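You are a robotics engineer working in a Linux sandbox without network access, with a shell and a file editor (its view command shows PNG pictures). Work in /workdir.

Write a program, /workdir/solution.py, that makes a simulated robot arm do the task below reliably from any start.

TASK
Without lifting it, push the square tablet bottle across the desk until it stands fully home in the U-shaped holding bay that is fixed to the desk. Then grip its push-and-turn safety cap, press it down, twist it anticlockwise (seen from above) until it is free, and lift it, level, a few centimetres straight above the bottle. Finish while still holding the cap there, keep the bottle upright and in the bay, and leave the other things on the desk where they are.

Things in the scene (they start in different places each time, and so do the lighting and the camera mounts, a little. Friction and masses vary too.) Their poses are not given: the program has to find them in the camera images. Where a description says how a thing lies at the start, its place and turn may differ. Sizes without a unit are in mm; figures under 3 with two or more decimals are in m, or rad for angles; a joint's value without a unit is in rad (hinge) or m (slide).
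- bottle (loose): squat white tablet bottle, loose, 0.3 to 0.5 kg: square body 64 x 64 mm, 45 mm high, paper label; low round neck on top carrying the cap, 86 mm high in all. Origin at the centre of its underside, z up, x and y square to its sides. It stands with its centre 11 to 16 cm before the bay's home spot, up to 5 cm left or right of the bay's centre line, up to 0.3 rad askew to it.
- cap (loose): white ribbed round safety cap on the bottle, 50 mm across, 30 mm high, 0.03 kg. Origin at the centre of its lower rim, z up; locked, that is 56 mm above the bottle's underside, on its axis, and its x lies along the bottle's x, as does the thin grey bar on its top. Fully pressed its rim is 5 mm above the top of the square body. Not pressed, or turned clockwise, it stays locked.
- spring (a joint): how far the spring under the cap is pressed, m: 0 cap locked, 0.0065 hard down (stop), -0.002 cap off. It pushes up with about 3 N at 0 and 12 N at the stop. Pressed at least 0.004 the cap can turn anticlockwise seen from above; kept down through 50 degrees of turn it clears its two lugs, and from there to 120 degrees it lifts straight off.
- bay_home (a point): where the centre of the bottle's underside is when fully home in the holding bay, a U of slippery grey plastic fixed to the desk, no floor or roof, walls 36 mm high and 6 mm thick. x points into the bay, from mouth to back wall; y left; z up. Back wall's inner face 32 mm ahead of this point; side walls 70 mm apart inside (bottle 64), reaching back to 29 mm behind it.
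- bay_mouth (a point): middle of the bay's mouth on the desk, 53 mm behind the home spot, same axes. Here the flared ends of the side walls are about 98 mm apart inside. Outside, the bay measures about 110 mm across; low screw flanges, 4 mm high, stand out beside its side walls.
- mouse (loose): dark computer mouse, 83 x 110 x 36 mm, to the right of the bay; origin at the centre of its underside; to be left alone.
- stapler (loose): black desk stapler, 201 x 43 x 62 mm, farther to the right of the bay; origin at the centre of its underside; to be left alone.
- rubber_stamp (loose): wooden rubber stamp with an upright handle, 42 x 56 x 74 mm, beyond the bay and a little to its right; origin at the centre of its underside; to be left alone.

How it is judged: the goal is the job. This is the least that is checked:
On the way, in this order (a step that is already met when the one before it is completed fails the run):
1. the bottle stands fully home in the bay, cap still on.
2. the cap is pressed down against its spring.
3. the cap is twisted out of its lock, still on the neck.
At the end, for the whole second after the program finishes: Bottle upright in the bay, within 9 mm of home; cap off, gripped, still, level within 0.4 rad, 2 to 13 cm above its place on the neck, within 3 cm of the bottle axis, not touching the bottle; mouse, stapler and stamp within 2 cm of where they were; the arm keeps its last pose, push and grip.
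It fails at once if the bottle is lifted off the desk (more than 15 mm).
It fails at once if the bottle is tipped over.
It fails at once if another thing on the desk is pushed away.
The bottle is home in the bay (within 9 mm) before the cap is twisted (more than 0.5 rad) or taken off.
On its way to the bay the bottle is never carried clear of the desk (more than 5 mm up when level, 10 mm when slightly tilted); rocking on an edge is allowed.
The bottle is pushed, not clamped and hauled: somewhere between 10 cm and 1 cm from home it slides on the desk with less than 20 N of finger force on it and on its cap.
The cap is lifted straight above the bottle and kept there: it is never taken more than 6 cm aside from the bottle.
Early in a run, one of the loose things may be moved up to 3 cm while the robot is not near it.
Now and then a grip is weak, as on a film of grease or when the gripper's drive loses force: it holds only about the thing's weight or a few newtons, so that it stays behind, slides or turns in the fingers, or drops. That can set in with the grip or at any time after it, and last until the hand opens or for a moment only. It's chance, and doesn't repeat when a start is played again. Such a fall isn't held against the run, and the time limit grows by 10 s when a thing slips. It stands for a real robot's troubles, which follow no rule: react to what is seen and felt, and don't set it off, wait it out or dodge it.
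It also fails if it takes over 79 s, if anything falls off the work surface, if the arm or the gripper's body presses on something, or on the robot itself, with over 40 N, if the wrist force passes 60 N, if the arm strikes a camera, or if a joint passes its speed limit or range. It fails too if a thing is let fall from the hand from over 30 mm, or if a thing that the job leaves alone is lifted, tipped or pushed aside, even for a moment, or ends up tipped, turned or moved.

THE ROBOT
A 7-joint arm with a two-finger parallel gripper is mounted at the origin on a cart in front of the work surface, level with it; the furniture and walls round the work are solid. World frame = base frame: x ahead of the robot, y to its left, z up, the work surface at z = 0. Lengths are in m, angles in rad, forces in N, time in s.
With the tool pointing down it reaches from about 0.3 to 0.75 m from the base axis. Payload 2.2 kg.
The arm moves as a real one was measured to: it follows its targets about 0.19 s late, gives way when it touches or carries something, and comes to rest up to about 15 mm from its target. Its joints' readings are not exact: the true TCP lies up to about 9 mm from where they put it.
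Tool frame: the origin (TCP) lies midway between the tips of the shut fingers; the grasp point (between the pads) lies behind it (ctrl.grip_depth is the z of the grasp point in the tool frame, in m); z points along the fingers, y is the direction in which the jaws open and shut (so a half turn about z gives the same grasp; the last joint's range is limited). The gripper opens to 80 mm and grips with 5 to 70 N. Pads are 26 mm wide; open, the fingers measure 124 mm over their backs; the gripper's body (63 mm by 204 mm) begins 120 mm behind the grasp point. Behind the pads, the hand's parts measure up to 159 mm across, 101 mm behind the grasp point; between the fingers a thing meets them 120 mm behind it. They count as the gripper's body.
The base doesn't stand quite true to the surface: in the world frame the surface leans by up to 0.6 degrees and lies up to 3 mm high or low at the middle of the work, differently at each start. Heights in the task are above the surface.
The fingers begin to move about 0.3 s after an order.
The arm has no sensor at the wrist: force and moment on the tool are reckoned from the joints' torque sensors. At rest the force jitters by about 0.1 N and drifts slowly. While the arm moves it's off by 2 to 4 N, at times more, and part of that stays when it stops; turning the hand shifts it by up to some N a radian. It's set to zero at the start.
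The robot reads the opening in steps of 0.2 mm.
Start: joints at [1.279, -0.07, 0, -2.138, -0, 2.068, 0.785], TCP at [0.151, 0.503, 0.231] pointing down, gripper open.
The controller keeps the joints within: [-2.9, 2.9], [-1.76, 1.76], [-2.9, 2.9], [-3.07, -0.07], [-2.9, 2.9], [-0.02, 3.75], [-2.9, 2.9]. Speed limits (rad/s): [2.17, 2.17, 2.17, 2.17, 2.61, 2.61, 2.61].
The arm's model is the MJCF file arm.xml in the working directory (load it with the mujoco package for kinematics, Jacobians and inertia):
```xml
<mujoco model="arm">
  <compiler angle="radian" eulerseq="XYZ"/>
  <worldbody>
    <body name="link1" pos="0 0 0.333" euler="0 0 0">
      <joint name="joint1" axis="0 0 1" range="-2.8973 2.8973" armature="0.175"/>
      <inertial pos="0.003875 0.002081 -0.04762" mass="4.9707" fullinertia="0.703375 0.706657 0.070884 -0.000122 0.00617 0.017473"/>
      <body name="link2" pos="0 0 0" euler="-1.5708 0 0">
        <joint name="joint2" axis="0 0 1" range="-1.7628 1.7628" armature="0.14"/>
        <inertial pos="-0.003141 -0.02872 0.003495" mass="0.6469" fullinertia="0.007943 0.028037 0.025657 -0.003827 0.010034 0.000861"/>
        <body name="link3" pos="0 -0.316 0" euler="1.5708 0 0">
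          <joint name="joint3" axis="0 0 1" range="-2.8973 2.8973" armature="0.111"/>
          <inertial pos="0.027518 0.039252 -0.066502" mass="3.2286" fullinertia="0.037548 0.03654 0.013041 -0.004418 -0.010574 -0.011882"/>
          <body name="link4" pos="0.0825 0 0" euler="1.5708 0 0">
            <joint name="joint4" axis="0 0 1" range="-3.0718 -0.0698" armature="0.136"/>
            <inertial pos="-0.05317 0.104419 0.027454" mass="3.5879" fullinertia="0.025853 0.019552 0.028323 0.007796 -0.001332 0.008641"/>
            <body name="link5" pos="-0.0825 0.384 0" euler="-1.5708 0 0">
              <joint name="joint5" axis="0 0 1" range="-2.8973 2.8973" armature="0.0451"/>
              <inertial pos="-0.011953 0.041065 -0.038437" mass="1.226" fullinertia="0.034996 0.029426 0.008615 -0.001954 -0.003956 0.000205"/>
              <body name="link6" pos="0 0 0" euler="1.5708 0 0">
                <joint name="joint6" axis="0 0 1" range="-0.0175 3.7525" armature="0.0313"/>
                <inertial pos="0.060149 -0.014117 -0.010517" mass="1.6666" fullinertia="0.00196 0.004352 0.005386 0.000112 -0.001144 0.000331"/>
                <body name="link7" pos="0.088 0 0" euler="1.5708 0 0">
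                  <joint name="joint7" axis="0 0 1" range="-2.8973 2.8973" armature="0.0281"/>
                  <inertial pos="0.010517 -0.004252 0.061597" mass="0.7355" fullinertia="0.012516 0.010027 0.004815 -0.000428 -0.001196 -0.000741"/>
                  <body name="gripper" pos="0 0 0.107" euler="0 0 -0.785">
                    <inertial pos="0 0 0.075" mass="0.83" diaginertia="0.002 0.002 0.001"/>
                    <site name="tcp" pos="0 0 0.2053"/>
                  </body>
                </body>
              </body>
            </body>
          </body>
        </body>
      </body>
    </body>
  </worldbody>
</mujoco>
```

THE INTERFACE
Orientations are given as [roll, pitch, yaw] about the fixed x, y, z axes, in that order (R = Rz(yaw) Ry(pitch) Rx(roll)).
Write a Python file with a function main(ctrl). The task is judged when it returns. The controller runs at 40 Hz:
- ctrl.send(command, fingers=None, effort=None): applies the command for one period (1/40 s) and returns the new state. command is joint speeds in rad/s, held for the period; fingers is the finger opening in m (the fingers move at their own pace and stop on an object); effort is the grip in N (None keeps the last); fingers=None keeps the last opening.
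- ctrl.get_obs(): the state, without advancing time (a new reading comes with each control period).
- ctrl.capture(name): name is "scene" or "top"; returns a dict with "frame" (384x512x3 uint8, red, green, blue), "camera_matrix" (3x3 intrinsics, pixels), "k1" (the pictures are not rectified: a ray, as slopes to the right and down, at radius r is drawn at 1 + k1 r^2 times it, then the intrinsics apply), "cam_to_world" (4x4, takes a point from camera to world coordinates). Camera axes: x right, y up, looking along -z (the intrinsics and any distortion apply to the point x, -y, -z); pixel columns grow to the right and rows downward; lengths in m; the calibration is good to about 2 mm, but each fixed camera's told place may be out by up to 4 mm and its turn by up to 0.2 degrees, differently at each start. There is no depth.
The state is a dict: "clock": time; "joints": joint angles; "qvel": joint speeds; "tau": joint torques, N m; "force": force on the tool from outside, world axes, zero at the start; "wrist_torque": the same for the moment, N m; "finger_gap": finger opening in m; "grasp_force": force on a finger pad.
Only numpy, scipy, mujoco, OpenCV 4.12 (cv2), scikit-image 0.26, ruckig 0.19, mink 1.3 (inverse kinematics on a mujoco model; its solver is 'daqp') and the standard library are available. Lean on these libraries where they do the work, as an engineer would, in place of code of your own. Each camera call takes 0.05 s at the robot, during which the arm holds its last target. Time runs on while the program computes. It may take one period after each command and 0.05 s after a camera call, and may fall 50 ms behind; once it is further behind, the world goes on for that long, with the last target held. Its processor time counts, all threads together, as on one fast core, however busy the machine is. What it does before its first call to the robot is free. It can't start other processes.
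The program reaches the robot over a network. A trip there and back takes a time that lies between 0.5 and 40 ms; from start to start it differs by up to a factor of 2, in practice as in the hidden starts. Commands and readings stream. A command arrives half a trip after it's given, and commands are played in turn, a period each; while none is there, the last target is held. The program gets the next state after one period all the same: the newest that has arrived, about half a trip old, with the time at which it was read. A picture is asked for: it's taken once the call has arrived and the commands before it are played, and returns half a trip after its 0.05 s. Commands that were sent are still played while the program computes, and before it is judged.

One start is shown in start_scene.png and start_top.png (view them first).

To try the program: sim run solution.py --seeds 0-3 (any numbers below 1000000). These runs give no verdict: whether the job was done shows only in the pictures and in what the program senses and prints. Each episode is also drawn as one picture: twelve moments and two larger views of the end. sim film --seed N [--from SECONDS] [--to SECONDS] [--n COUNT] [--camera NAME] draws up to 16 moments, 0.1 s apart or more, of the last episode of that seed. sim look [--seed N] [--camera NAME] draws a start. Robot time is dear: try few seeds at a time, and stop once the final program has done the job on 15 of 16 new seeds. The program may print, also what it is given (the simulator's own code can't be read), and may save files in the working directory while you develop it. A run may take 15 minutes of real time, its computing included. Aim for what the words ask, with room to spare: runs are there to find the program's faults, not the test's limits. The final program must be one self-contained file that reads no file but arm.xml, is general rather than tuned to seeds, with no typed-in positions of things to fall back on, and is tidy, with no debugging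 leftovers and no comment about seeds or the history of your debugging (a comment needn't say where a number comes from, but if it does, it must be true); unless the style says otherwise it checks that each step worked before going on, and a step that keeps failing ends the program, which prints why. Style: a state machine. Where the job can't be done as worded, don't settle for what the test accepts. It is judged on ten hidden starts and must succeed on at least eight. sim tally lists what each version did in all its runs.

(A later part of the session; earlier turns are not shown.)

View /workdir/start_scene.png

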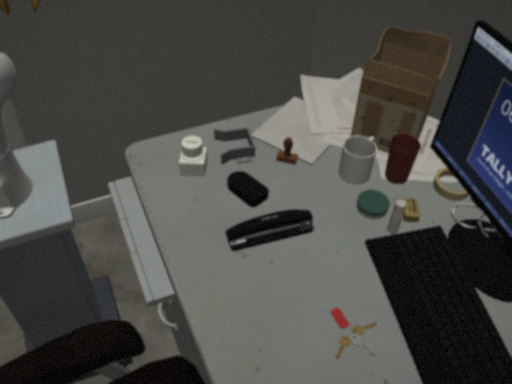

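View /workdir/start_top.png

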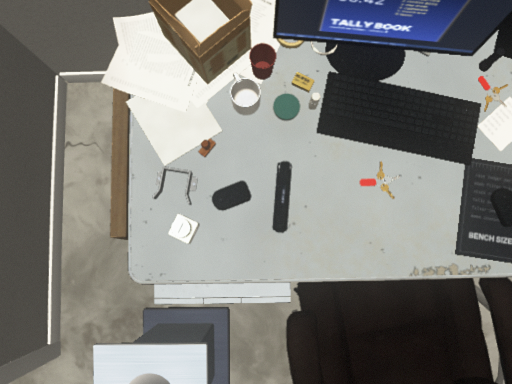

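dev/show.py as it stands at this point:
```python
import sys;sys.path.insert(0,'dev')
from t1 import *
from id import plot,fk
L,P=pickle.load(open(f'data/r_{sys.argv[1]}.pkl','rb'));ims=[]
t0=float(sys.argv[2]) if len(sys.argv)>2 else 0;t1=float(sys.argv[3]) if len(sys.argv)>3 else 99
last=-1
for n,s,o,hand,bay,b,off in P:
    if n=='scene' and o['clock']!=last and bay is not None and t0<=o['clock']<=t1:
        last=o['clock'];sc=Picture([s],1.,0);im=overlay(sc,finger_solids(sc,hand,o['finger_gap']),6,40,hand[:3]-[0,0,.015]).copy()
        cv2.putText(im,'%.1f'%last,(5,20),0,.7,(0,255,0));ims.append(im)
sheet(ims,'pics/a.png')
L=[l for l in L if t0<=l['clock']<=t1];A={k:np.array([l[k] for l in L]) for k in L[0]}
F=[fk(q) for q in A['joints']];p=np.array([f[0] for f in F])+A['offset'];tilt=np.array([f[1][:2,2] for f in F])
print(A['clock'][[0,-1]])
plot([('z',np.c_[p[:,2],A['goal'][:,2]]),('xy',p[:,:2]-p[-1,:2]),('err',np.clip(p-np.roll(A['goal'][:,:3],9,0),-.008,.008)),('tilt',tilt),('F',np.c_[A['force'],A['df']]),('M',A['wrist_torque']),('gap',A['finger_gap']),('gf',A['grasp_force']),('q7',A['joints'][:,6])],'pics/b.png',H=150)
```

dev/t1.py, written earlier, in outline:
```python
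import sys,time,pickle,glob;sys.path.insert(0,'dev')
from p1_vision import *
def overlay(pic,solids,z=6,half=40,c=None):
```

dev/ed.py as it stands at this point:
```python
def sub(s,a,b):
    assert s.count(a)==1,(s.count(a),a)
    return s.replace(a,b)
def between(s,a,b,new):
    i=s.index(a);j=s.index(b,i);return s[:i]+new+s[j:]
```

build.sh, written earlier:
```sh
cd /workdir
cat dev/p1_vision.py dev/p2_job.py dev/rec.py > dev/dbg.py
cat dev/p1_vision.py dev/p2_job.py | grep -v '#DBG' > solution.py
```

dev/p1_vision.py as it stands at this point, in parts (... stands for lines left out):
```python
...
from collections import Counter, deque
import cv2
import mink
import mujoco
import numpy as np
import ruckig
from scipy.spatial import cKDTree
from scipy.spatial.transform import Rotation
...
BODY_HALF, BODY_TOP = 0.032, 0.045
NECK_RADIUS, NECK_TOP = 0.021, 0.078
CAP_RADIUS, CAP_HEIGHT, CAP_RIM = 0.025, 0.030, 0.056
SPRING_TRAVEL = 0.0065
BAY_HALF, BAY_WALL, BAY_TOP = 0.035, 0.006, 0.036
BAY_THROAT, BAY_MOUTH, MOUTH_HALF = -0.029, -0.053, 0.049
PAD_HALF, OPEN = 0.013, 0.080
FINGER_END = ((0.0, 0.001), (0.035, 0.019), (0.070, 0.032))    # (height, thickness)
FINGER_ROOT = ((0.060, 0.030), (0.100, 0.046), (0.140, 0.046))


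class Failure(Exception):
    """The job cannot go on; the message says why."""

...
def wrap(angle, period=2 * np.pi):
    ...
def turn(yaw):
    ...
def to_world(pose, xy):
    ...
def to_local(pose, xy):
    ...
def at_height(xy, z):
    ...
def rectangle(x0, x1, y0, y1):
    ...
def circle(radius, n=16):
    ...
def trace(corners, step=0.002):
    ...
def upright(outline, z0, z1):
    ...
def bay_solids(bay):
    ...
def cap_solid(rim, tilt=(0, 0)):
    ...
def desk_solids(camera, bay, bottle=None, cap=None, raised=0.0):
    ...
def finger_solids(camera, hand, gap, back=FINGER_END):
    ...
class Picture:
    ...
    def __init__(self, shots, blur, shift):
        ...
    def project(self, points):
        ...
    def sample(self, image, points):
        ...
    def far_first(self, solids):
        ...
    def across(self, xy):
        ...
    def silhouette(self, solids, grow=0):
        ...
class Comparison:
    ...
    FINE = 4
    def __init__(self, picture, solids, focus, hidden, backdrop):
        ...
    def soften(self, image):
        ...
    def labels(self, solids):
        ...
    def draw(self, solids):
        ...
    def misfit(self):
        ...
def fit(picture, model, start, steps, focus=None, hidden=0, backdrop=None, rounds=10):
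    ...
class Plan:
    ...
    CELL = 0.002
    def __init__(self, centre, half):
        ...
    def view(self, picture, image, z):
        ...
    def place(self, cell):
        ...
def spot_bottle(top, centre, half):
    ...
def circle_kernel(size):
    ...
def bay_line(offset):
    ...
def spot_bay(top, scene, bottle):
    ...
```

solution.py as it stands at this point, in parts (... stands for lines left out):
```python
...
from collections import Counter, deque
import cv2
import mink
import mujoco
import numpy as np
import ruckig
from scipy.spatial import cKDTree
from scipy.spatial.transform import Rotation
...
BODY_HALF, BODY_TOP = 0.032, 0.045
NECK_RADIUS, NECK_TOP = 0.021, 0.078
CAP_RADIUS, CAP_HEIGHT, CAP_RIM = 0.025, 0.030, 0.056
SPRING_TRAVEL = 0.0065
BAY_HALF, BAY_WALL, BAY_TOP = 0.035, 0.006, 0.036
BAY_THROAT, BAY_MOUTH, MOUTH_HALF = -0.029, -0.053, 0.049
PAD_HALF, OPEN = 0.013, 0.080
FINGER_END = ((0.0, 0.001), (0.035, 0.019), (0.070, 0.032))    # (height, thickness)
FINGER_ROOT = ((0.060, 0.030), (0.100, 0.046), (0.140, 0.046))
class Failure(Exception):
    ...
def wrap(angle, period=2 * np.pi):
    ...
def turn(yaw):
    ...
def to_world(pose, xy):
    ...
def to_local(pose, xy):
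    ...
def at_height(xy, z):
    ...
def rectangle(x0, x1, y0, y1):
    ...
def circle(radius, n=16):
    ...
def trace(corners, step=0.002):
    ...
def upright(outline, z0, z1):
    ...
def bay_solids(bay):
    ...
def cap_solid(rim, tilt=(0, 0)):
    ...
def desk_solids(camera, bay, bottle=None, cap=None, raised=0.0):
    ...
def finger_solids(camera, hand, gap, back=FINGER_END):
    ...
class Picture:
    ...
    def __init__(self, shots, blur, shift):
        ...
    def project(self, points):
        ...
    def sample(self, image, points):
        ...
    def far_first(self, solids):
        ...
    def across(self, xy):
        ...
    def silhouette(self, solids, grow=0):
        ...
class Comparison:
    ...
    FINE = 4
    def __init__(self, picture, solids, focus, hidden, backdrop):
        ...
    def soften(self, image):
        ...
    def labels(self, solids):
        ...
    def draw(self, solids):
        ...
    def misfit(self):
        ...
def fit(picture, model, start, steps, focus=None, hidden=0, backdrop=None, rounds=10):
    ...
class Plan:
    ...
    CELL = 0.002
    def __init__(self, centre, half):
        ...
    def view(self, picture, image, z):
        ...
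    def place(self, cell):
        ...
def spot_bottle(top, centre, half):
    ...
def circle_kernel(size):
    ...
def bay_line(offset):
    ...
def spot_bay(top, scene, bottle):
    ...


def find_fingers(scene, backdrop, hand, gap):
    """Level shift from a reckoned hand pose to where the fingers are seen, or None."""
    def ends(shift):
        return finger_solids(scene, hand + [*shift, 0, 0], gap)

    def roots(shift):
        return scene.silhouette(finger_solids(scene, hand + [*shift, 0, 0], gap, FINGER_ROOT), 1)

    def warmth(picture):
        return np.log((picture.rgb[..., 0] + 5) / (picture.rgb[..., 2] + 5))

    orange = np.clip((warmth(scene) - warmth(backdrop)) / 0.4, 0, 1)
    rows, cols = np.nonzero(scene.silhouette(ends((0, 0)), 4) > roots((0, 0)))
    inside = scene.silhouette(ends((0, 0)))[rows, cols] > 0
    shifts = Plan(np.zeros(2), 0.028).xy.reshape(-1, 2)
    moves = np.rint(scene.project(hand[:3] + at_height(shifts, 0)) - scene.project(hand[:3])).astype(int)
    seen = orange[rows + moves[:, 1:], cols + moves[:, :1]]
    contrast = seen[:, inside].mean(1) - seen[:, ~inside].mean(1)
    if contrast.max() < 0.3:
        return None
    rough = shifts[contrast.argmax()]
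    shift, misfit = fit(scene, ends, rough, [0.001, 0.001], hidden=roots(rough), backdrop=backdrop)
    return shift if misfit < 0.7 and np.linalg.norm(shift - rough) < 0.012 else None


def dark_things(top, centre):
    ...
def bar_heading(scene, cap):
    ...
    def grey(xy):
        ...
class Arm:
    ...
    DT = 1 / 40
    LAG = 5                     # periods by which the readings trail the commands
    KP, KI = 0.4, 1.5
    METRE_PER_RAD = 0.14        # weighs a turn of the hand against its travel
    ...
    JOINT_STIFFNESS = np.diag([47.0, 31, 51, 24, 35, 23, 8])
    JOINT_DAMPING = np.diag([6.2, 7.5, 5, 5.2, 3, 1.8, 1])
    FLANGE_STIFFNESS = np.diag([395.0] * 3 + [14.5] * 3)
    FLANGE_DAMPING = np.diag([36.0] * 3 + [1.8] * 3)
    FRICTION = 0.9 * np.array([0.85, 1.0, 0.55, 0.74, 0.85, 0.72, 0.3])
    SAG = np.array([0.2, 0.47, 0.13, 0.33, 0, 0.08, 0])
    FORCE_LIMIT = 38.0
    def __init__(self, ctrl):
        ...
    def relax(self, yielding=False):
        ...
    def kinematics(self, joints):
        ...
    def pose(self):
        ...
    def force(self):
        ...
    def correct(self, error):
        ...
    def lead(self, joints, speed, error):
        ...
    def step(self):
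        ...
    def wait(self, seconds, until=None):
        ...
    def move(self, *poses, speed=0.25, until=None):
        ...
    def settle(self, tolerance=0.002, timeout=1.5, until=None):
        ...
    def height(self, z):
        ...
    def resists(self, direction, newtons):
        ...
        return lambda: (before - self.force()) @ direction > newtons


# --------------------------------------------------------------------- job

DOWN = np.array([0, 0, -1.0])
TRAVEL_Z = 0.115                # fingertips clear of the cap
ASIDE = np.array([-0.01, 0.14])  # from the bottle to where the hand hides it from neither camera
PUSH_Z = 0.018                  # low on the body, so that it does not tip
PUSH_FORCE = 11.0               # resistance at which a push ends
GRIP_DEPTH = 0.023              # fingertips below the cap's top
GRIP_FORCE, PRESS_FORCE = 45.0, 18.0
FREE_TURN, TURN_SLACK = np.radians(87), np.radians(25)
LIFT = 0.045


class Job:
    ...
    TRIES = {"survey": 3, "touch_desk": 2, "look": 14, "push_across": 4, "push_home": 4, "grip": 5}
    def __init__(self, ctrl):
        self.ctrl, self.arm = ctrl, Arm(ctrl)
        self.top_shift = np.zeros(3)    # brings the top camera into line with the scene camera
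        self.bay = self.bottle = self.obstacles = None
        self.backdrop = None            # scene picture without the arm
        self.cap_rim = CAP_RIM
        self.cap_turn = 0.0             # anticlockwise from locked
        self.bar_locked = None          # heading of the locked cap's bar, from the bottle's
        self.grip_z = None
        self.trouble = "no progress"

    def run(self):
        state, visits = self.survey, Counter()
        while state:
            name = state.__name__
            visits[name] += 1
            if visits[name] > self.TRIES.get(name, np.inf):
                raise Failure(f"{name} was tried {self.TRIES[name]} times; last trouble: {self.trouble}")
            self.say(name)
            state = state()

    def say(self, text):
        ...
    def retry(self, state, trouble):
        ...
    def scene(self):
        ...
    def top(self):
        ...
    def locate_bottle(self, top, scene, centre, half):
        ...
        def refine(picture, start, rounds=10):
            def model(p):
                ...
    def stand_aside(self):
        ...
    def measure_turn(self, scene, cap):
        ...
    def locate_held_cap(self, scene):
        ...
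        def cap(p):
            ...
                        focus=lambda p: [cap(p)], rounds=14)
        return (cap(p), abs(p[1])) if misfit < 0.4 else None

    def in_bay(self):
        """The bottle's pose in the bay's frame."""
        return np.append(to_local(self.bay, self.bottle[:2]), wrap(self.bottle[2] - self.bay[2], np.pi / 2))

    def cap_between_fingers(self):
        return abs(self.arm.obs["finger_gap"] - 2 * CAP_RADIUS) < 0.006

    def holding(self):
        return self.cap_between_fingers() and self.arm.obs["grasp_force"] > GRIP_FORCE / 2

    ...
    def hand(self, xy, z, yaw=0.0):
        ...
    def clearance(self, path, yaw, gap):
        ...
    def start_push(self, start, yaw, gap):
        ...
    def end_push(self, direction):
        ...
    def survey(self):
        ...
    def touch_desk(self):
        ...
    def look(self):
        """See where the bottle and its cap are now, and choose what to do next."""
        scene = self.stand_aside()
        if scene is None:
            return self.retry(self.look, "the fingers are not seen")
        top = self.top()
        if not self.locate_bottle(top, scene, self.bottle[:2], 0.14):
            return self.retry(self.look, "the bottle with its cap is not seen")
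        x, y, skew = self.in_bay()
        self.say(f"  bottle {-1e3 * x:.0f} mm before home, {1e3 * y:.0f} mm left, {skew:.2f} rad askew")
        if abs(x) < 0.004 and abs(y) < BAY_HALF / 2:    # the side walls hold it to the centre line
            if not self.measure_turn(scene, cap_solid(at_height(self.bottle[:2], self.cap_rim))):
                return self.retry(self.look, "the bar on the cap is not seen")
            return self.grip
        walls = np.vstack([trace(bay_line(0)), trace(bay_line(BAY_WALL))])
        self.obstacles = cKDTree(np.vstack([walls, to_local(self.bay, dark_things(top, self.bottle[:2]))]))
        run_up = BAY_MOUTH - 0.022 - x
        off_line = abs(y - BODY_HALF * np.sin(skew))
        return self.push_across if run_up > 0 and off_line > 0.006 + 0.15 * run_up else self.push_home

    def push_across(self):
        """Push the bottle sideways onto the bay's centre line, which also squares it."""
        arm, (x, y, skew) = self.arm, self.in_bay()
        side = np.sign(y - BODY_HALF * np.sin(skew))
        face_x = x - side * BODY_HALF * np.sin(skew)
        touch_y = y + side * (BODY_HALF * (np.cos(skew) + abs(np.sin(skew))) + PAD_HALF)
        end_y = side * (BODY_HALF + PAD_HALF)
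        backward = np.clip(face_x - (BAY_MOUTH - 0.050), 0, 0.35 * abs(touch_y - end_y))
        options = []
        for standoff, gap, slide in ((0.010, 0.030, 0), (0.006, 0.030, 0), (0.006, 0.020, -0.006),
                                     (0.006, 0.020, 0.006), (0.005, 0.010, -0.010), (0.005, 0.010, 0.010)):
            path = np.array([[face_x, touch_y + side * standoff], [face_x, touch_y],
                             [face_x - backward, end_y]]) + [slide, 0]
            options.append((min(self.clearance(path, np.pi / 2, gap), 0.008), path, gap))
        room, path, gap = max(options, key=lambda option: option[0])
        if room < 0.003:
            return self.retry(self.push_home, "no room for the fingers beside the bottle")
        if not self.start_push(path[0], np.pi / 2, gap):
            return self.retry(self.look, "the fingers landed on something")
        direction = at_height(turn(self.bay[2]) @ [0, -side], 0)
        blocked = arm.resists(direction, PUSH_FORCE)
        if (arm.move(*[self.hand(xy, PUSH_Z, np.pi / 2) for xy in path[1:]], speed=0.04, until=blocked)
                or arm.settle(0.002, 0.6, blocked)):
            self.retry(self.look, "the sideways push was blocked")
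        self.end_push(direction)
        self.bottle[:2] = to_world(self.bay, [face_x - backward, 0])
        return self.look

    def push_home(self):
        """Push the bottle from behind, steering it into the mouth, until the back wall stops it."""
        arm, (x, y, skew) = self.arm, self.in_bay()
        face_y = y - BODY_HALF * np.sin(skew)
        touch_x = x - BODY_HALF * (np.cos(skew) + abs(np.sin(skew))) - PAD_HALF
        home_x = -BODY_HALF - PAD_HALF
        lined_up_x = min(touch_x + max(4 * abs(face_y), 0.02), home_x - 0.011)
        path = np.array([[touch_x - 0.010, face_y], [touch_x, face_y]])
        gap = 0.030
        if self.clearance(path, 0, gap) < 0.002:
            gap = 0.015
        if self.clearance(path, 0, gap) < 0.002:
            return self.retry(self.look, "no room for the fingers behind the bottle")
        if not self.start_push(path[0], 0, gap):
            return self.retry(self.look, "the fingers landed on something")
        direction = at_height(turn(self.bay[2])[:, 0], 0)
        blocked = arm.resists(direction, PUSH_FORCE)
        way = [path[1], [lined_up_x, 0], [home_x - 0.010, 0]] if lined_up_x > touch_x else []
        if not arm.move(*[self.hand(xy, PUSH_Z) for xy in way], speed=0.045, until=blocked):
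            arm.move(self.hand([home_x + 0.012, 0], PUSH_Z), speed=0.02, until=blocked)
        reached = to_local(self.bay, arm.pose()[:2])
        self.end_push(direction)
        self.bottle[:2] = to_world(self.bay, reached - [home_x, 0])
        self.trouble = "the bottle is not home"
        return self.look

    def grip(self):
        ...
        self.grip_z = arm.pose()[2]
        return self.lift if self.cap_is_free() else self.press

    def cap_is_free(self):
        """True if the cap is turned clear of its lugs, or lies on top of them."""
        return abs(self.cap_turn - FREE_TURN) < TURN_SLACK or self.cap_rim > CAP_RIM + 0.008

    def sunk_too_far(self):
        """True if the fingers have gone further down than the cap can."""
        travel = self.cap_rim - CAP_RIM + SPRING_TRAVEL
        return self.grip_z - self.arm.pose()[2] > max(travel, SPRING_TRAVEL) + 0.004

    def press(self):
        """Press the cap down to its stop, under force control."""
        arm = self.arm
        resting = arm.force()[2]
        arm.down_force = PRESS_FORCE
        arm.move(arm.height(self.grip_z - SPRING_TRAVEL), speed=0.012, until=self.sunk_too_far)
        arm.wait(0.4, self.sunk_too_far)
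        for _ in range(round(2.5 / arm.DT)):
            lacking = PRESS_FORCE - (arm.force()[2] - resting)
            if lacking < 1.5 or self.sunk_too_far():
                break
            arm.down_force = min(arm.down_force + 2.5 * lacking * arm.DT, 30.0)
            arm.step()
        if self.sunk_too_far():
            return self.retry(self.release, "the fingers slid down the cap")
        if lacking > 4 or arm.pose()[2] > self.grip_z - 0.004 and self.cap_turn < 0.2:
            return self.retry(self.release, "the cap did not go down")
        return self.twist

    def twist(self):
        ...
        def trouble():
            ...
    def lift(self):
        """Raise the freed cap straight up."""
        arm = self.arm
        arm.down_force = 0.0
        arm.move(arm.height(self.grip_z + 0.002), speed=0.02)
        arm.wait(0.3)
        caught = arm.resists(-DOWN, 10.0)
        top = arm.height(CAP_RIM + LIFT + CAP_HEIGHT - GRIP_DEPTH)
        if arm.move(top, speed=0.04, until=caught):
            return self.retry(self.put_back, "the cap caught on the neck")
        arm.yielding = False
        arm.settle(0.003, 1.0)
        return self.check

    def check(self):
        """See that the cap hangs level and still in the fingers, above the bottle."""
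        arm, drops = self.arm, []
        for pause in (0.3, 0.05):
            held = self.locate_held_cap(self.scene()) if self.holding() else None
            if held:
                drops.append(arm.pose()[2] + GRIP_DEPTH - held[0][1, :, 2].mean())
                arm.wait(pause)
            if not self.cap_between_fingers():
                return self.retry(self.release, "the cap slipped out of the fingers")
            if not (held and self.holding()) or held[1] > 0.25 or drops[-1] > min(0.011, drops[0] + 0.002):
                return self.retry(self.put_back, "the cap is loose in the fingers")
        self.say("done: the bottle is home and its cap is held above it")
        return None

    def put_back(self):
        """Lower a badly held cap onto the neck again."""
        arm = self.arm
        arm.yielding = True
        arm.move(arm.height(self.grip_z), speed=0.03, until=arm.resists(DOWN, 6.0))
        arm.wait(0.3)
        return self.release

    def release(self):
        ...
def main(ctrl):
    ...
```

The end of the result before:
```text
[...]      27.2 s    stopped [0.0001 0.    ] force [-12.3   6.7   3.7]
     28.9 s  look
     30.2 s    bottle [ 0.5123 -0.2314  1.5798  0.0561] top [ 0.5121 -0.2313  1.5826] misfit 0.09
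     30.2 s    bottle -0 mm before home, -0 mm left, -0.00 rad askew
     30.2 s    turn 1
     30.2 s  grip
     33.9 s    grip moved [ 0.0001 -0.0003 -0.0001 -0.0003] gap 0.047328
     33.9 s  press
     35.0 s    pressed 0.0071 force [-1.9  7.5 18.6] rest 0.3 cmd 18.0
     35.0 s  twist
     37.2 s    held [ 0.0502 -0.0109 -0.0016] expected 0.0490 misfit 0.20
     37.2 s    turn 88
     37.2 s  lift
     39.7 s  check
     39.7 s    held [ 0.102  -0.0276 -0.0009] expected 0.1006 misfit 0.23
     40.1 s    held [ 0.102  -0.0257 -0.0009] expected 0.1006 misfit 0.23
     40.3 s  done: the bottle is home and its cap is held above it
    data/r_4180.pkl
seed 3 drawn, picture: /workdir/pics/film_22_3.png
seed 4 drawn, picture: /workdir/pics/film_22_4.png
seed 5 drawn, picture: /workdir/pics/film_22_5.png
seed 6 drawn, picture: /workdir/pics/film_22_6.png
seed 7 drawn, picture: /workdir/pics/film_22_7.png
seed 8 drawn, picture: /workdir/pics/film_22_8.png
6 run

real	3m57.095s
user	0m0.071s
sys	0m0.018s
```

```bash
cd /workdir; python dev/show.py 6116 12 40; sim film --seed 4 --from 14.2 --to 17.2 --n 8 --camera scene
```

View /workdir/pics/b.png

```text
[12.017 38.025]
picture: /workdir/pics/part_0_4.png
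```

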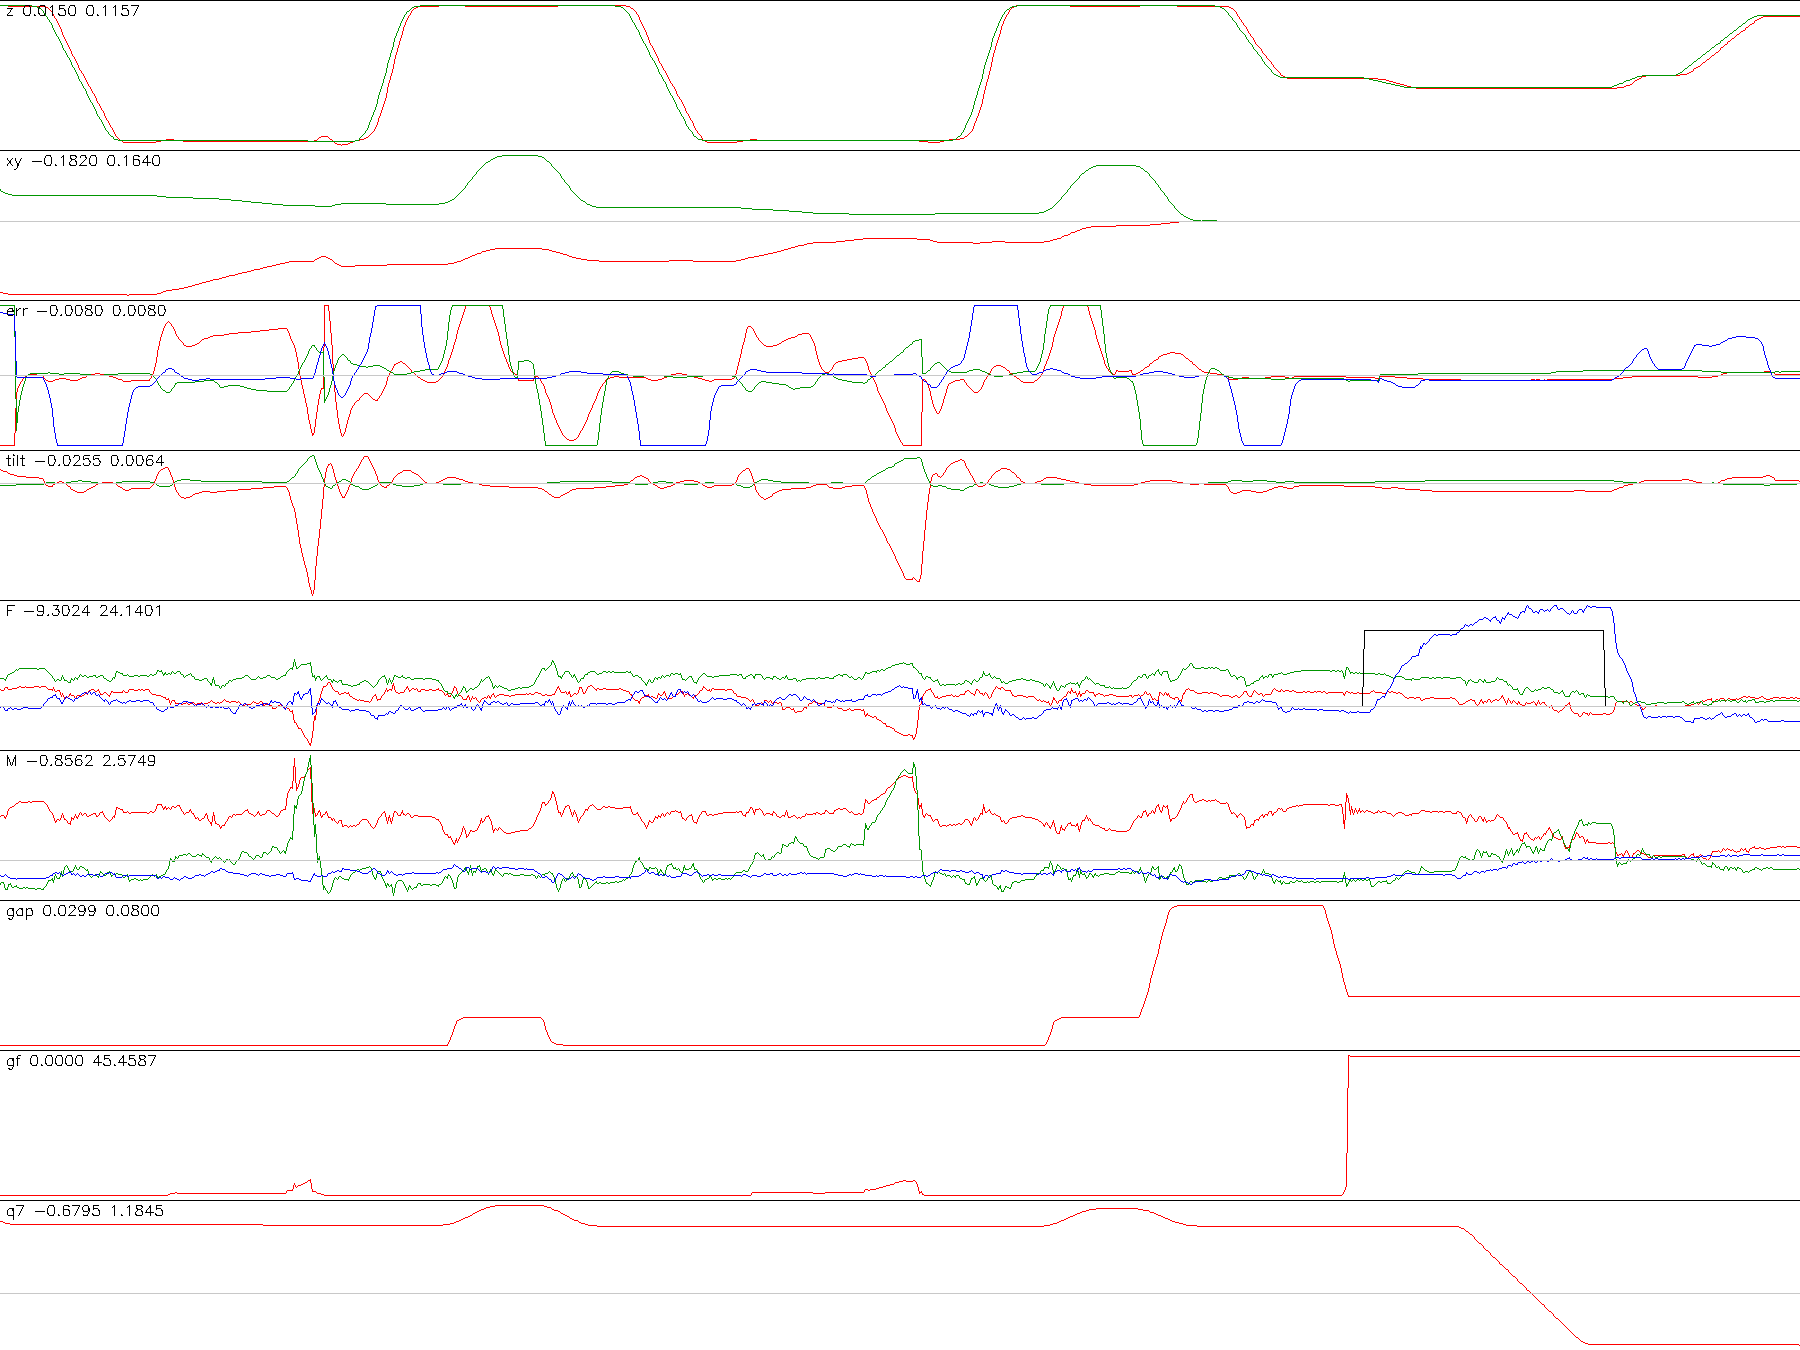

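```bash
cd /workdir; cat > dev/t10.py <<'E'
import sys,pickle;sys.path.insert(0,'dev')
from t1 import overlay,sheet
import dbg
from dbg import *
np.set_printoptions(precision=1,suppress=True)
dbg.print=lambda *a:None
ims=[]
for name in ('1017','6116','5213','0680','7917','4180'):
    L,P=pickle.load(open(f'data/r_{name}.pkl','rb'));zo=P[-1][-1][2];first=Picture([P[1][1],P[2][1]],1.,0);R=[]
    for a,b in zip(P,P[1:]):
        n,s,o,hand,bay,bo,off=a;g=o['finger_gap']
        if n==b[0]=='scene' and o is b[2] and bay is not None and abs(g-.04)<.002:
            sc=Picture([s,b[1]],1.,0);hand=hand+[0,0,zo-off[2],0];r=find_fingers(sc,first,hand,g);R.append((r+off[:2])*1e3)
    print(name,*R)
    h=hand*0;
    so=None
    for a,b in zip(P,P[1:]):
        if a[0]==b[0]=='scene' and a[2] is b[2] and abs(a[2]['finger_gap']-.04)<.002:hand=a[3];g=a[2]['finger_gap']
    so=finger_solids(sc,hand+[*r,0,0],g);c=Comparison(sc,so,so,sc.silhouette(finger_solids(sc,hand+[*r,0,0],g,FINGER_ROOT),1),first)
    ims.append(overlay(sc,so,6,20,hand[:3]+[0,0,.015]))
    for v in (c.seen*3,(c.seen-c.error)*3,c.error*8+120):
        im=np.zeros((40,40,3));a=np.zeros(c.used.shape+(3,));a[c.used]=v;a=a[-40:,:40];im[:a.shape[0],:a.shape[1]]=a
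        ims.append(cv2.resize(np.clip(im,0,255).astype('uint8'),None,fx=6,fy=6,interpolation=0)[...,::-1])
sheet(ims,'pics/a.png',8)
E
python dev/t10.py
```

View /workdir/pics/a.png

```text
1017 [-7.  -1.7] [-7.8 -2.9] [-8.8 -2.6]
6116 [-9.   3.1] [-9.  4.] [-9.6  5.3] [-9.1  4.8]
5213 [-8.8  2.3] [-9.5  2.9] [-9.2  3.6]
0680 [-4.4 13.5] [-4.  13.3] [-4.  13.7] [-1.4 15.7]
7917 [-3.5  7.3] [-3.6  7.3] [-3.3  8.6] [-2.7  8.5]
4180 [-1.5  0.3] [-1.4  0.3] [-1.8 -0.2] [-2.4  0.2]
```

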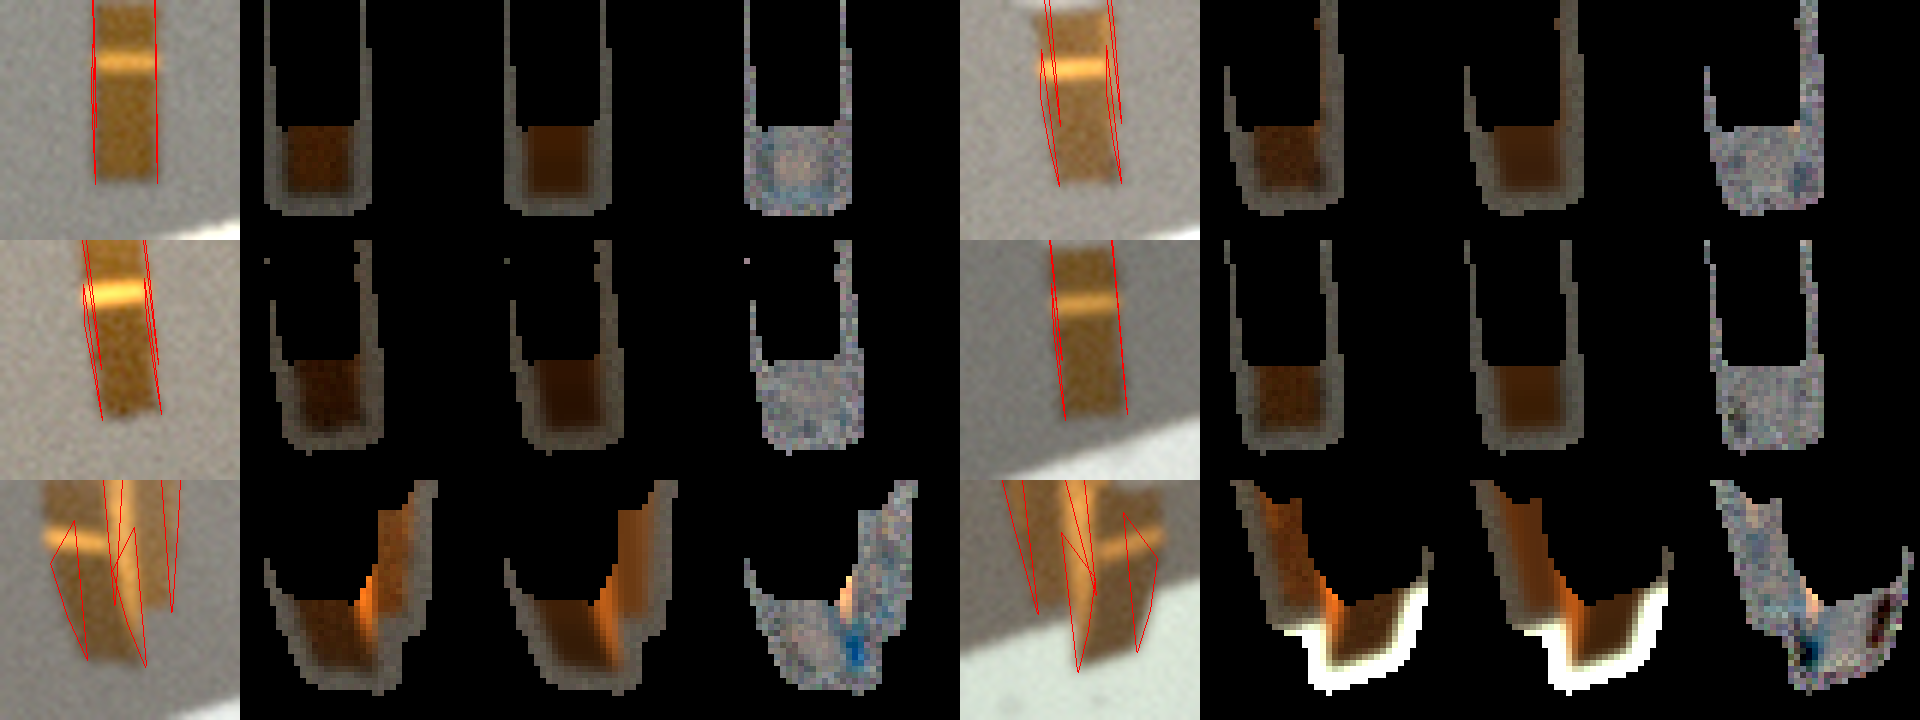

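```bash
cd /workdir; sed -i 's/^FINGER_END = .*/FINGER_END = ((0.0, 0.001), (0.070, 0.035))    # (height above the tip, thickness)/' dev/p1_vision.py; sh dev/build.sh; python dev/t10.py; echo "held-cap truth for y: 2.6 7.4 5.0 15.5 8.5 1.0"
```

```text
1017 [-7.  -1.9] [-7.7 -2.8] [-8.9 -3. ]
6116 [-9.   2.9] [-9.   3.6] [-9.2  4.8] [-9.1  4.4]
5213 [-8.8  2. ] [-9.4  3.2] [-9.2  3.3]
0680 [-4.4 13.3] [-3.9 12.9] [-4.  13.6] [-1.4 15.2]
7917 [-3.4  8.3] [-3.7  7.6] [-3.5  7.7] [-2.5  9.3]
4180 [-1.5  0.4] [-1.4  0.4] [-1.8 -0.3] [-2.5 -0. ]
held-cap truth for y: 2.6 7.4 5.0 15.5 8.5 1.0
```

```bash
cd /workdir; cat > dev/t11.py <<'E'
import sys,pickle;sys.path.insert(0,'dev')
import dbg
from dbg import *
np.set_printoptions(precision=1,suppress=True,linewidth=200)
dbg.print=lambda *a:None
for name in ('1017','6116','5213','0680','7917','4180'):
    L,P=pickle.load(open(f'data/r_{name}.pkl','rb'));first=Picture([P[1][1],P[2][1]],1.,0)
    for a,b in zip(P,P[1:]):
        if a[0]==b[0]=='scene' and a[2] is b[2] and abs(a[2]['finger_gap']-.04)<.002:hand=a[3];g=a[2]['finger_gap'];off=a[6];sh=[a[1],b[1]]
    sc=Picture(sh,1.,0);dbg.PAD_HALF=.013;r=find_fingers(sc,first,hand,g);hid=sc.silhouette(finger_solids(sc,hand+[*r,0,0],g,FINGER_ROOT),1)
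    so=finger_solids(sc,hand+[*r,0,0],g)
    def model(p):
        dbg.PAD_HALF=p[2];return finger_solids(sc,hand+[*p[:2],0,0],g)
    p,m=fit(sc,model,[*r,.013],[.001]*3,hidden=hid,backdrop=first);print(name,(r+off[:2])*1e3,(p+[*off[:2],0])*1e3,round(m,2))
    print('   ',np.array([(Comparison(sc,model([r[0],r[1]+d,.013]),so,hid,first).error**2).mean() for d in np.arange(-4,7)*1e-3]))
    if name=='1017':
        u,v=sc.project(hand[:3]+[*r,0]-[0,.02,0]).round().astype(int);print(v);print(sc.rgb[v-7:v+5,u-4:u+1].mean(1).T)
E
python dev/t11.py
```

```text
1017 [-8.9 -3. ] [-8.6 -2.7 14.3] 0.35
    [31.  32.9 30.7 35.7 35.6 36.  36.7 37.9 39.9 40.1 43.4]
112
[[54.6 54.  54.  53.7 53.7 51.9 50.  52.9 58.2 61.3 61.  61. ]
 [39.3 38.5 38.5 38.6 38.7 37.6 40.6 49.  57.  60.2 60.2 60.4]
 [15.8 15.6 16.  14.6 15.8 17.9 27.4 42.8 53.4 56.8 57.1 57.9]]
6116 [-9.1  4.4] [-8.5  4.2 14.2] 0.28
    [5.8 5.1 4.5 4.3 4.3 4.4 4.7 5.2 6.  7.1 8.3]
5213 [-9.2  3.3] [-9.1  3.3 13.2] 0.26
    [6.6 6.  5.4 5.1 4.9 5.  5.4 5.8 6.5 7.3 8.3]
0680 [-1.4 15.2] [-0.3 15.8 15.7] 0.44
    [42.2 42.3 43.8 46.4 48.  49.3 50.  50.8 51.8 52.1 52.6]
7917 [-2.5  9.3] [-3.   9.2 13.7] 0.27
    [11.3 10.1  9.3  8.8  8.6  8.7  9.4 10.8 12.7 14.5 16.8]
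4180 [-2.5 -0. ] [-2.1  0.4 14. ] 0.07
    [101.9  67.5  38.   21.3  18.6  28.4  53.5  88.8 138.8 205.6 269.4]
```

```bash
cd /workdir; python - <<'E'
import sys;sys.path.insert(0,'dev')
from ed import *
v=open('dev/p1_vision.py').read()
v=sub(v,'FINGER_END = ((0.0, 0.001), (0.070, 0.035))    #','FINGER_END = ((0.0, 0.001), (0.035, 0.019), (0.070, 0.032))    #')
open('dev/p1_vision.py','w').write(v)
s=open('dev/p2_job.py').read()
s=sub(s,'''        return scene.silhouette(finger_solids(scene, hand + [*shift, 0, 0], gap, FINGER_ROOT), 1)
''','''        moved = hand + [*shift, 0, 0]
        outline = to_world(moved[[0, 1, 3]], rectangle(-0.035, 0.035, -0.105, 0.105))
        body = upright(outline, hand[2] + 0.135, hand[2] + 0.22)
        return scene.silhouette(finger_solids(scene, moved, gap, FINGER_ROOT) + [body], 1)
''')
s=sub(s,'def roots(shift):\n','def rest_of_hand(shift):\n');s=s.replace('roots(','rest_of_hand(')
s=sub(s,'[0.001, 0.001], hidden=rest_of_hand(rough), backdrop','[0.001, 0.001],\n                        hidden=rest_of_hand(rough), backdrop')
s=sub(s,'[-0.01, 0.14]','[-0.01, 0.15]')
s=between(s,'        run_up = BAY_MOUTH','    def push_across','''        outside = x < BAY_MOUTH - 0.022
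        good_enough = 0.005 + 0.003 * self.visits["push_across"]
        return self.push_across if outside and abs(self.off_line()) > good_enough else self.push_home

''')
s=sub(s,'''    def cap_between_fingers''','''    def off_line(self):
        """How far left of the centre line the bottle will be once a push from behind squares it."""
        _, y, skew = self.in_bay()
        return y - 0.5 * BODY_HALF * np.sin(skew)

    def cap_between_fingers''')
s=sub(s,'side = np.sign(y - BODY_HALF * np.sin(skew))','side = np.sign(self.off_line())')
s=sub(s,'face_y = y - BODY_HALF * np.sin(skew)','face_y = self.off_line()')
s=sub(s,'''        arm, (x, y, skew) = self.arm, self.in_bay()
        face_y''','''        arm, (x, _, skew) = self.arm, self.in_bay()
        face_y''')
s=sub(s,'''        state, visits = self.survey, Counter()
''','''        state = self.survey
''');s=s.replace('            visits[name] +=','            self.visits[name] +=').replace('if visits[name]','if self.visits[name]')
s=sub(s,'        self.trouble = "no progress"\n','        self.visits, self.trouble = Counter(), "no progress"\n')
s=sub(s,'''        blocked = arm.resists(direction, PUSH_FORCE)
        way =''','''        blocked, seated = arm.resists(direction, JAM_FORCE), arm.resists(direction, SEAT_FORCE)
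        way =''')
s=sub(s,'speed=0.02, until=blocked','speed=0.02, until=seated')
s=sub(s,'resists(direction, PUSH_FORCE)','resists(direction, SEAT_FORCE)')
s=sub(s,'PUSH_FORCE = 11.0               # resistance at which a push ends','SEAT_FORCE, JAM_FORCE = 11.0, 16.0    # resistance that ends a push: at a wall, in the mouth')
s=between(s,'    def sunk_too_far','    def press','''    def slipping(self):
        """True if the grip has gone weak or the fingers have sunk further than the cap can."""
        travel = SPRING_TRAVEL + max(self.cap_rim - CAP_RIM, 0)
        return not self.holding() or self.grip_z - self.arm.pose()[2] > travel + 0.004

''')
s=s.replace('sunk_too_far','slipping')
s=sub(s,'"the fingers slid down the cap"','"the fingers slipped on the cap"')
s=sub(s,'''        if arm.move(top, speed=0.04, until=caught):
            return self.retry(self.put_back, "the cap caught on the neck")
''','''        if arm.move(top, speed=0.04, until=lambda: caught() or not self.holding()):
            return self.retry(self.put_back, "the cap slipped or caught on the way up")
''')
s=sub(s,'''            if not self.cap_between_fingers():
                return self.retry(self.release, "the cap slipped out of the fingers")
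''','')
s=sub(s,'''        """Lower a badly held cap onto the neck again."""
        arm = self.arm
        arm.yielding = True
        arm.move(arm.height(self.grip_z), speed=0.03, until=arm.resists(DOWN, 6.0))
        arm.wait(0.3)
''','''        """Lower a badly held cap onto the neck again, if it is still between the fingers."""
        arm = self.arm
        arm.yielding = True
        arm.wait(0.2)
        if self.cap_between_fingers():
            landed = arm.resists(DOWN, 6.0)
            arm.move(arm.height(self.grip_z), speed=0.04,
                     until=lambda: landed() or not self.cap_between_fingers())
            arm.wait(0.2)
''')
open('dev/p2_job.py','w').write(s)
E
sh dev/build.sh; python dev/t10.py
# fault-injection builds for the recovery paths
cat > dev/inject.py <<'E'


_get=_Rec.send
def _send(s,cmd,f=None,e=None):
    j=s.job;a=j.arm;k=int(abs(s.P[0][1]['cam_to_world'][0,3]*1e7)%1e4) if s.P else 0
    t=a.obs['clock']
    mode={1017:'drop',5213:'twist',4180:'weak'}.get(k)
    if not hasattr(s,'t0'):
        if mode=='drop' and j.visits['check']:s.t0=t
        if mode=='twist' and j.visits['twist'] and a.pose()[3]-j.bay[2]>.35:s.t0=t
        if mode=='weak' and j.visits['lift'] and a.pose()[2]>.092:s.t0=t
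    elif t<s.t0+.5:
        if mode=='weak':e=5.
        else:f=.056
    return _get(s,cmd,f,e)
_Rec.send=_send
E
cat dev/dbg.py dev/inject.py > dev/faults.py; sim run dev/faults.py --seeds 3,5,8 | grep -v 'fingers rough'
```

```text
1017 [-7.1 -1.9] [-7.8 -3.1] [-8.7 -2.7]
6116 [-8.9  3. ] [-9.   3.9] [-9.3  5.1] [-9.   4.8]
5213 [-8.7  2.5] [-9.5  3.1] [-9.3  3.4]
0680 [-4.5 13.6] [-4.1 13.3] [-4.1 13.7] [-2.2 16. ]
7917 [-3.5  7. ] [-3.6  7.8] [-3.3  8.8] [-2.6  9. ]
4180 [-1.4  0.5] [-1.4  0.5] [-1.7 -0.1] [-2.5  0. ]
seed 3: ran (53.44 s, 0.42 s of it while the program computed)
  peaks (forces smoothed over 0.04 s; joint_speed as a share of its limit): {'wrist_N': 22.58, 'joint_speed': 0.77}
  printed:
      0.0 s  survey
      0.0 s    bottle [ 0.4482 -0.115   0.9924  0.0557] top [ 0.4504 -0.113   0.9842] misfit 0.13
      0.0 s    bay [ 0.5916 -0.1615 -0.375 ] rough [ 0.5902 -0.163  -0.3416] misfit 0.09
      0.0 s  touch_desk
      8.0 s    touch 0.0006
      9.1 s  look
     11.1 s    bottle [ 0.4482 -0.1149  0.9927  0.0556] top [ 0.4482 -0.1154  0.982 ] misfit 0.13
     11.1 s    bottle 150 mm before home, -9 mm left, -0.20 rad askew
     11.1 s  push_across
     11.1 s    room 0.0080 gap 0.03 full 0.0766
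     17.5 s  look
     19.3 s    bottle [ 0.4499 -0.1051  1.1855  0.0558] top [ 0.4501 -0.105   1.1696] misfit 0.14
     19.3 s    bottle 153 mm before home, 1 mm left, -0.01 rad askew
     19.3 s  push_home
     27.3 s    stopped [ 0.0013 -0.0003] force [-8.9 -0.5 -0.5]
     28.9 s  look
     30.2 s    bottle [ 0.5917 -0.161   1.2014  0.0567] top [ 0.5913 -0.1617  1.1991] misfit 0.11
     30.2 s    bottle 0 mm before home, 1 mm left, 0.01 rad askew
     30.2 s    turn -1
     30.2 s  grip
     34.0 s    grip moved [-0.0011 -0.0035 -0.0006 -0.0018] gap 0.047328
     34.0 s  press
     35.3 s    pressed 0.0072 force [ 1.2 -1.5 16.9] rest 0.3 cmd 19.0
     35.3 s  twist
     37.6 s    held [ 0.0543 -0.0196 -0.0003] expected 0.0490 misfit 0.14
     37.6 s    turn 89
     37.6 s  lift
     40.1 s  check
     40.1 s    held [ 0.1047 -0.0332  0.0005] expected 0.1006 misfit 0.16
     40.6 s    held [ 0.1048 -0.0347  0.0004] expected 0.1005 misfit 0.15
     40.8 s    trouble: the cap is loose in the fingers
     40.8 s  put_back
     41.5 s  release
     43.3 s  look
     45.0 s    bottle [ 0.5918 -0.1611  1.1957  0.0581] top [ 0.5912 -0.1617  1.2024] misfit 0.11
     45.0 s    bottle -0 mm before home, 1 mm left, -0.00 rad askew
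     45.0 s    turn 89
     45.0 s  grip
     49.3 s    grip moved [-0.0004 -0.0002 -0.0008  0.0034] gap 0.047328
     49.3 s  lift
     51.3 s  check
     51.3 s    held [ 0.1015 -0.0073 -0.0002] expected 0.1005 misfit 0.16
     51.8 s    held [ 0.1015 -0.005  -0.0004] expected 0.1005 misfit 0.16
     52.0 s  done: the bottle is home and its cap is held above it
    data/r_1017.pkl
seed 5: ran (50.2 s, 0.38 s of it while the program computed)
  peaks (forces smoothed over 0.04 s; joint_speed as a share of its limit): {'wrist_N': 22.34, 'joint_speed': 0.77}
  printed:
      0.0 s  survey
      0.0 s    bottle [0.4185 0.0074 0.9609 0.0569] top [0.4226 0.0082 0.9397] misfit 0.11
      0.0 s    bay [ 0.5664 -0.0316 -0.3524] rough [ 0.5665 -0.0346 -0.3416] misfit 0.13
      0.0 s  touch_desk
      7.5 s    touch 0.0034
      8.6 s  look
     10.6 s    bottle [0.4185 0.0073 0.9572 0.057 ] top [0.4185 0.0074 0.9412] misfit 0.11
     10.6 s    bottle 152 mm before home, -14 mm left, -0.26 rad askew
     10.6 s  push_across
     10.6 s    room 0.0080 gap 0.03 full 0.0802
     17.1 s  look
     19.0 s    bottle [0.4186 0.0233 1.1525 0.057 ] top [0.4188 0.0235 1.1475] misfit 0.11
     19.0 s    bottle 158 mm before home, 1 mm left, -0.07 rad askew
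     19.0 s  push_home
     27.1 s    stopped [ 0.0009 -0.0006] force [-4.5  1.8  2.7]
     28.7 s  look
     30.1 s    bottle [ 0.5669 -0.0325  1.2146  0.0575] top [ 0.5663 -0.0322  1.2115] misfit 0.09
     30.1 s    bottle -1 mm before home, -1 mm left, -0.00 rad askew
     30.1 s    turn 2
     30.1 s  grip
     33.9 s    grip moved [ 0.     -0.0006 -0.0005 -0.0003] gap 0.047328
     33.9 s  press
     34.9 s    pressed 0.0072 force [ 5.5 -2.1 18.4] rest 0.2 cmd 18.0
     34.9 s  twist
     36.0 s    trouble: the cap slipped or jammed in the twist
     36.0 s  release
     37.6 s  look
     39.1 s    bottle [ 0.5671 -0.0323  1.2091  0.0573] top [ 0.5667 -0.032   1.2143] misfit 0.14
     39.1 s    bottle -1 mm before home, -0 mm left, -0.01 rad askew
     39.1 s    turn 39
     39.1 s  grip
     43.0 s    grip moved [ 0.0003 -0.0008 -0.0005  0.0014] gap 0.047328
     43.0 s  press
     44.0 s    pressed 0.0054 force [ 2.6 -0.3 20.2] rest 2.0 cmd 18.0
     44.0 s  twist
     45.6 s    held [ 0.0523  0.1516 -0.0013] expected 0.0509 misfit 0.10
     45.6 s    turn 93
     45.6 s  lift
     48.1 s  check
     48.1 s    held [ 0.1012  0.1753 -0.0006] expected 0.1006 misfit 0.16
     48.5 s    held [ 0.1012  0.1758 -0.0005] expected 0.1005 misfit 0.15
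     48.7 s  done: the bottle is home and its cap is held above it
    data/r_5213.pkl
seed 8: ran (51.79 s, 1.97 s of it while the program computed)
  peaks (forces smoothed over 0.04 s; joint_speed as a share of its limit): {'wrist_N': 23.88, 'joint_speed': 0.77}
  printed:
      0.0 s  survey
      0.0 s    bottle [ 0.3825 -0.262   1.4941  0.0561] top [ 0.3789 -0.2611  1.4948] misfit 0.12
      0.0 s    bay [ 0.5118 -0.2311  0.0136] rough [ 0.5065 -0.234  -0.0216] misfit 0.09
      0.0 s  touch_desk
      8.0 s    touch 0.0015
      9.1 s  look
     10.9 s    bottle [ 0.3825 -0.262   1.4931  0.0561] top [ 0.3824 -0.2618  1.4888] misfit 0.12
     10.9 s    bottle 130 mm before home, -29 mm left, -0.09 rad askew
     10.9 s  push_across
     10.9 s    room 0.0080 gap 0.03 full 0.0523
     17.7 s  look
     19.6 s    bottle [ 0.38   -0.2313  1.5794  0.0558] top [ 0.3803 -0.2317  1.5614] misfit 0.12
     19.6 s    bottle 132 mm before home, 2 mm left, -0.00 rad askew
     19.6 s  push_home
     27.1 s    stopped [-0.0003  0.    ] force [-12.1   6.7   3.6]
     28.7 s  look
     30.1 s    bottle [ 0.5122 -0.2314  1.5804  0.0562] top [ 0.5122 -0.2312  1.5847] misfit 0.09
     30.1 s    bottle -0 mm before home, -0 mm left, -0.00 rad askew
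     30.1 s    turn 1
     30.1 s  grip
     33.9 s    grip moved [ 0.0001 -0.0003 -0.0001 -0.0003] gap 0.047328
     33.9 s  press
     34.9 s    pressed 0.0071 force [-2.1  7.7 19. ] rest 0.8 cmd 18.0
     34.9 s  twist
     37.2 s    held [ 0.05   -0.0131 -0.0019] expected 0.0490 misfit 0.20
     37.2 s    turn 89
     37.2 s  lift
     39.2 s    trouble: the cap slipped or caught on the way up
     39.2 s  put_back
     40.3 s  release
     41.7 s  look
     43.5 s    bottle [ 0.5129 -0.2301  1.582   0.0604] top [ 0.5161 -0.2296  1.587 ] misfit 0.26
     43.5 s    bottle -1 mm before home, 1 mm left, -0.00 rad askew
     43.5 s    trouble: the bar on the cap is not seen
     43.5 s  look
     44.2 s    bottle [ 0.5129 -0.2301  1.581   0.0604] top [ 0.5163 -0.2299  1.5983] misfit 0.26
     44.2 s    bottle -1 mm before home, 1 mm left, -0.00 rad askew
     44.2 s    trouble: the bar on the cap is not seen
     44.2 s  look
     45.0 s    bottle [ 0.5129 -0.23    1.5823  0.0603] top [ 0.5162 -0.2299  1.5982] misfit 0.26
     45.0 s    bottle -1 mm before home, 1 mm left, -0.00 rad askew
     45.0 s    trouble: the bar on the cap is not seen
     45.0 s  look
     45.5 s    bottle [ 0.5129 -0.2301  1.5814  0.0604] top [ 0.5154 -0.2295  1.5896] misfit 0.26
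     45.5 s    bottle -1 mm before home, 1 mm left, -0.00 rad askew
     45.5 s    trouble: the bar on the cap is not seen
     45.5 s  look
     46.1 s    bottle [ 0.5129 -0.2301  1.5813  0.0603] top [ 0.5162 -0.2299  1.5987] misfit 0.26
     46.1 s    bottle -1 mm before home, 1 mm left, -0.00 rad askew
     46.1 s    trouble: the bar on the cap is not seen
     46.1 s  look
     46.8 s    bottle [ 0.5129 -0.2301  1.5804  0.0603] top [ 0.5162 -0.2299  1.5998] misfit 0.26
     46.8 s    bottle -1 mm before home, 1 mm left, -0.00 rad askew
     46.8 s    trouble: the bar on the cap is not seen
     46.8 s  look
     47.5 s    bottle [ 0.513  -0.2301  0.0119  0.0604] top [ 0.516  -0.2299  0.0301] misfit 0.26
     47.5 s    bottle -1 mm before home, 1 mm left, -0.00 rad askew
     47.5 s    trouble: the bar on the cap is not seen
     47.5 s  look
     48.1 s    bottle [ 0.5129 -0.23    1.5813  0.0603] top [ 0.5161 -0.2298  1.5979] misfit 0.26
     48.1 s    bottle -1 mm before home, 1 mm left, -0.00 rad askew
     48.1 s    trouble: the bar on the cap is not seen
     48.1 s  look
     48.7 s    bottle [ 0.5129 -0.2301  1.5805  0.0604] top [ 0.5155 -0.2295  1.5919] misfit 0.26
     48.7 s    bottle -1 mm before home, 1 mm left, -0.00 rad askew
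     48.7 s    trouble: the bar on the cap is not seen
     48.7 s  look
     49.4 s    bottle [ 0.5128 -0.2301  0.0106  0.0603] top [ 0.5162 -0.2299  0.0283] misfit 0.26
     49.4 s    bottle -1 mm before home, 1 mm left, -0.00 rad askew
     49.4 s    trouble: the bar on the cap is not seen
     49.4 s  look
     50.0 s    bottle [ 0.5129 -0.23    0.0122  0.0604] top [ 0.5162 -0.2299  0.0267] misfit 0.26
     50.0 s    bottle -1 mm before home, 1 mm left, -0.00 rad askew
     50.0 s    trouble: the bar on the cap is not seen
    giving up look was tried 14 times; last trouble: the bar on the cap is not seen
    data/r_4180.pkl
seed 3 drawn, picture: /workdir/pics/film_25_3.png
seed 5 drawn, picture: /workdir/pics/film_25_5.png
seed 8 drawn, picture: /workdir/pics/film_25_8.png
3 run
```

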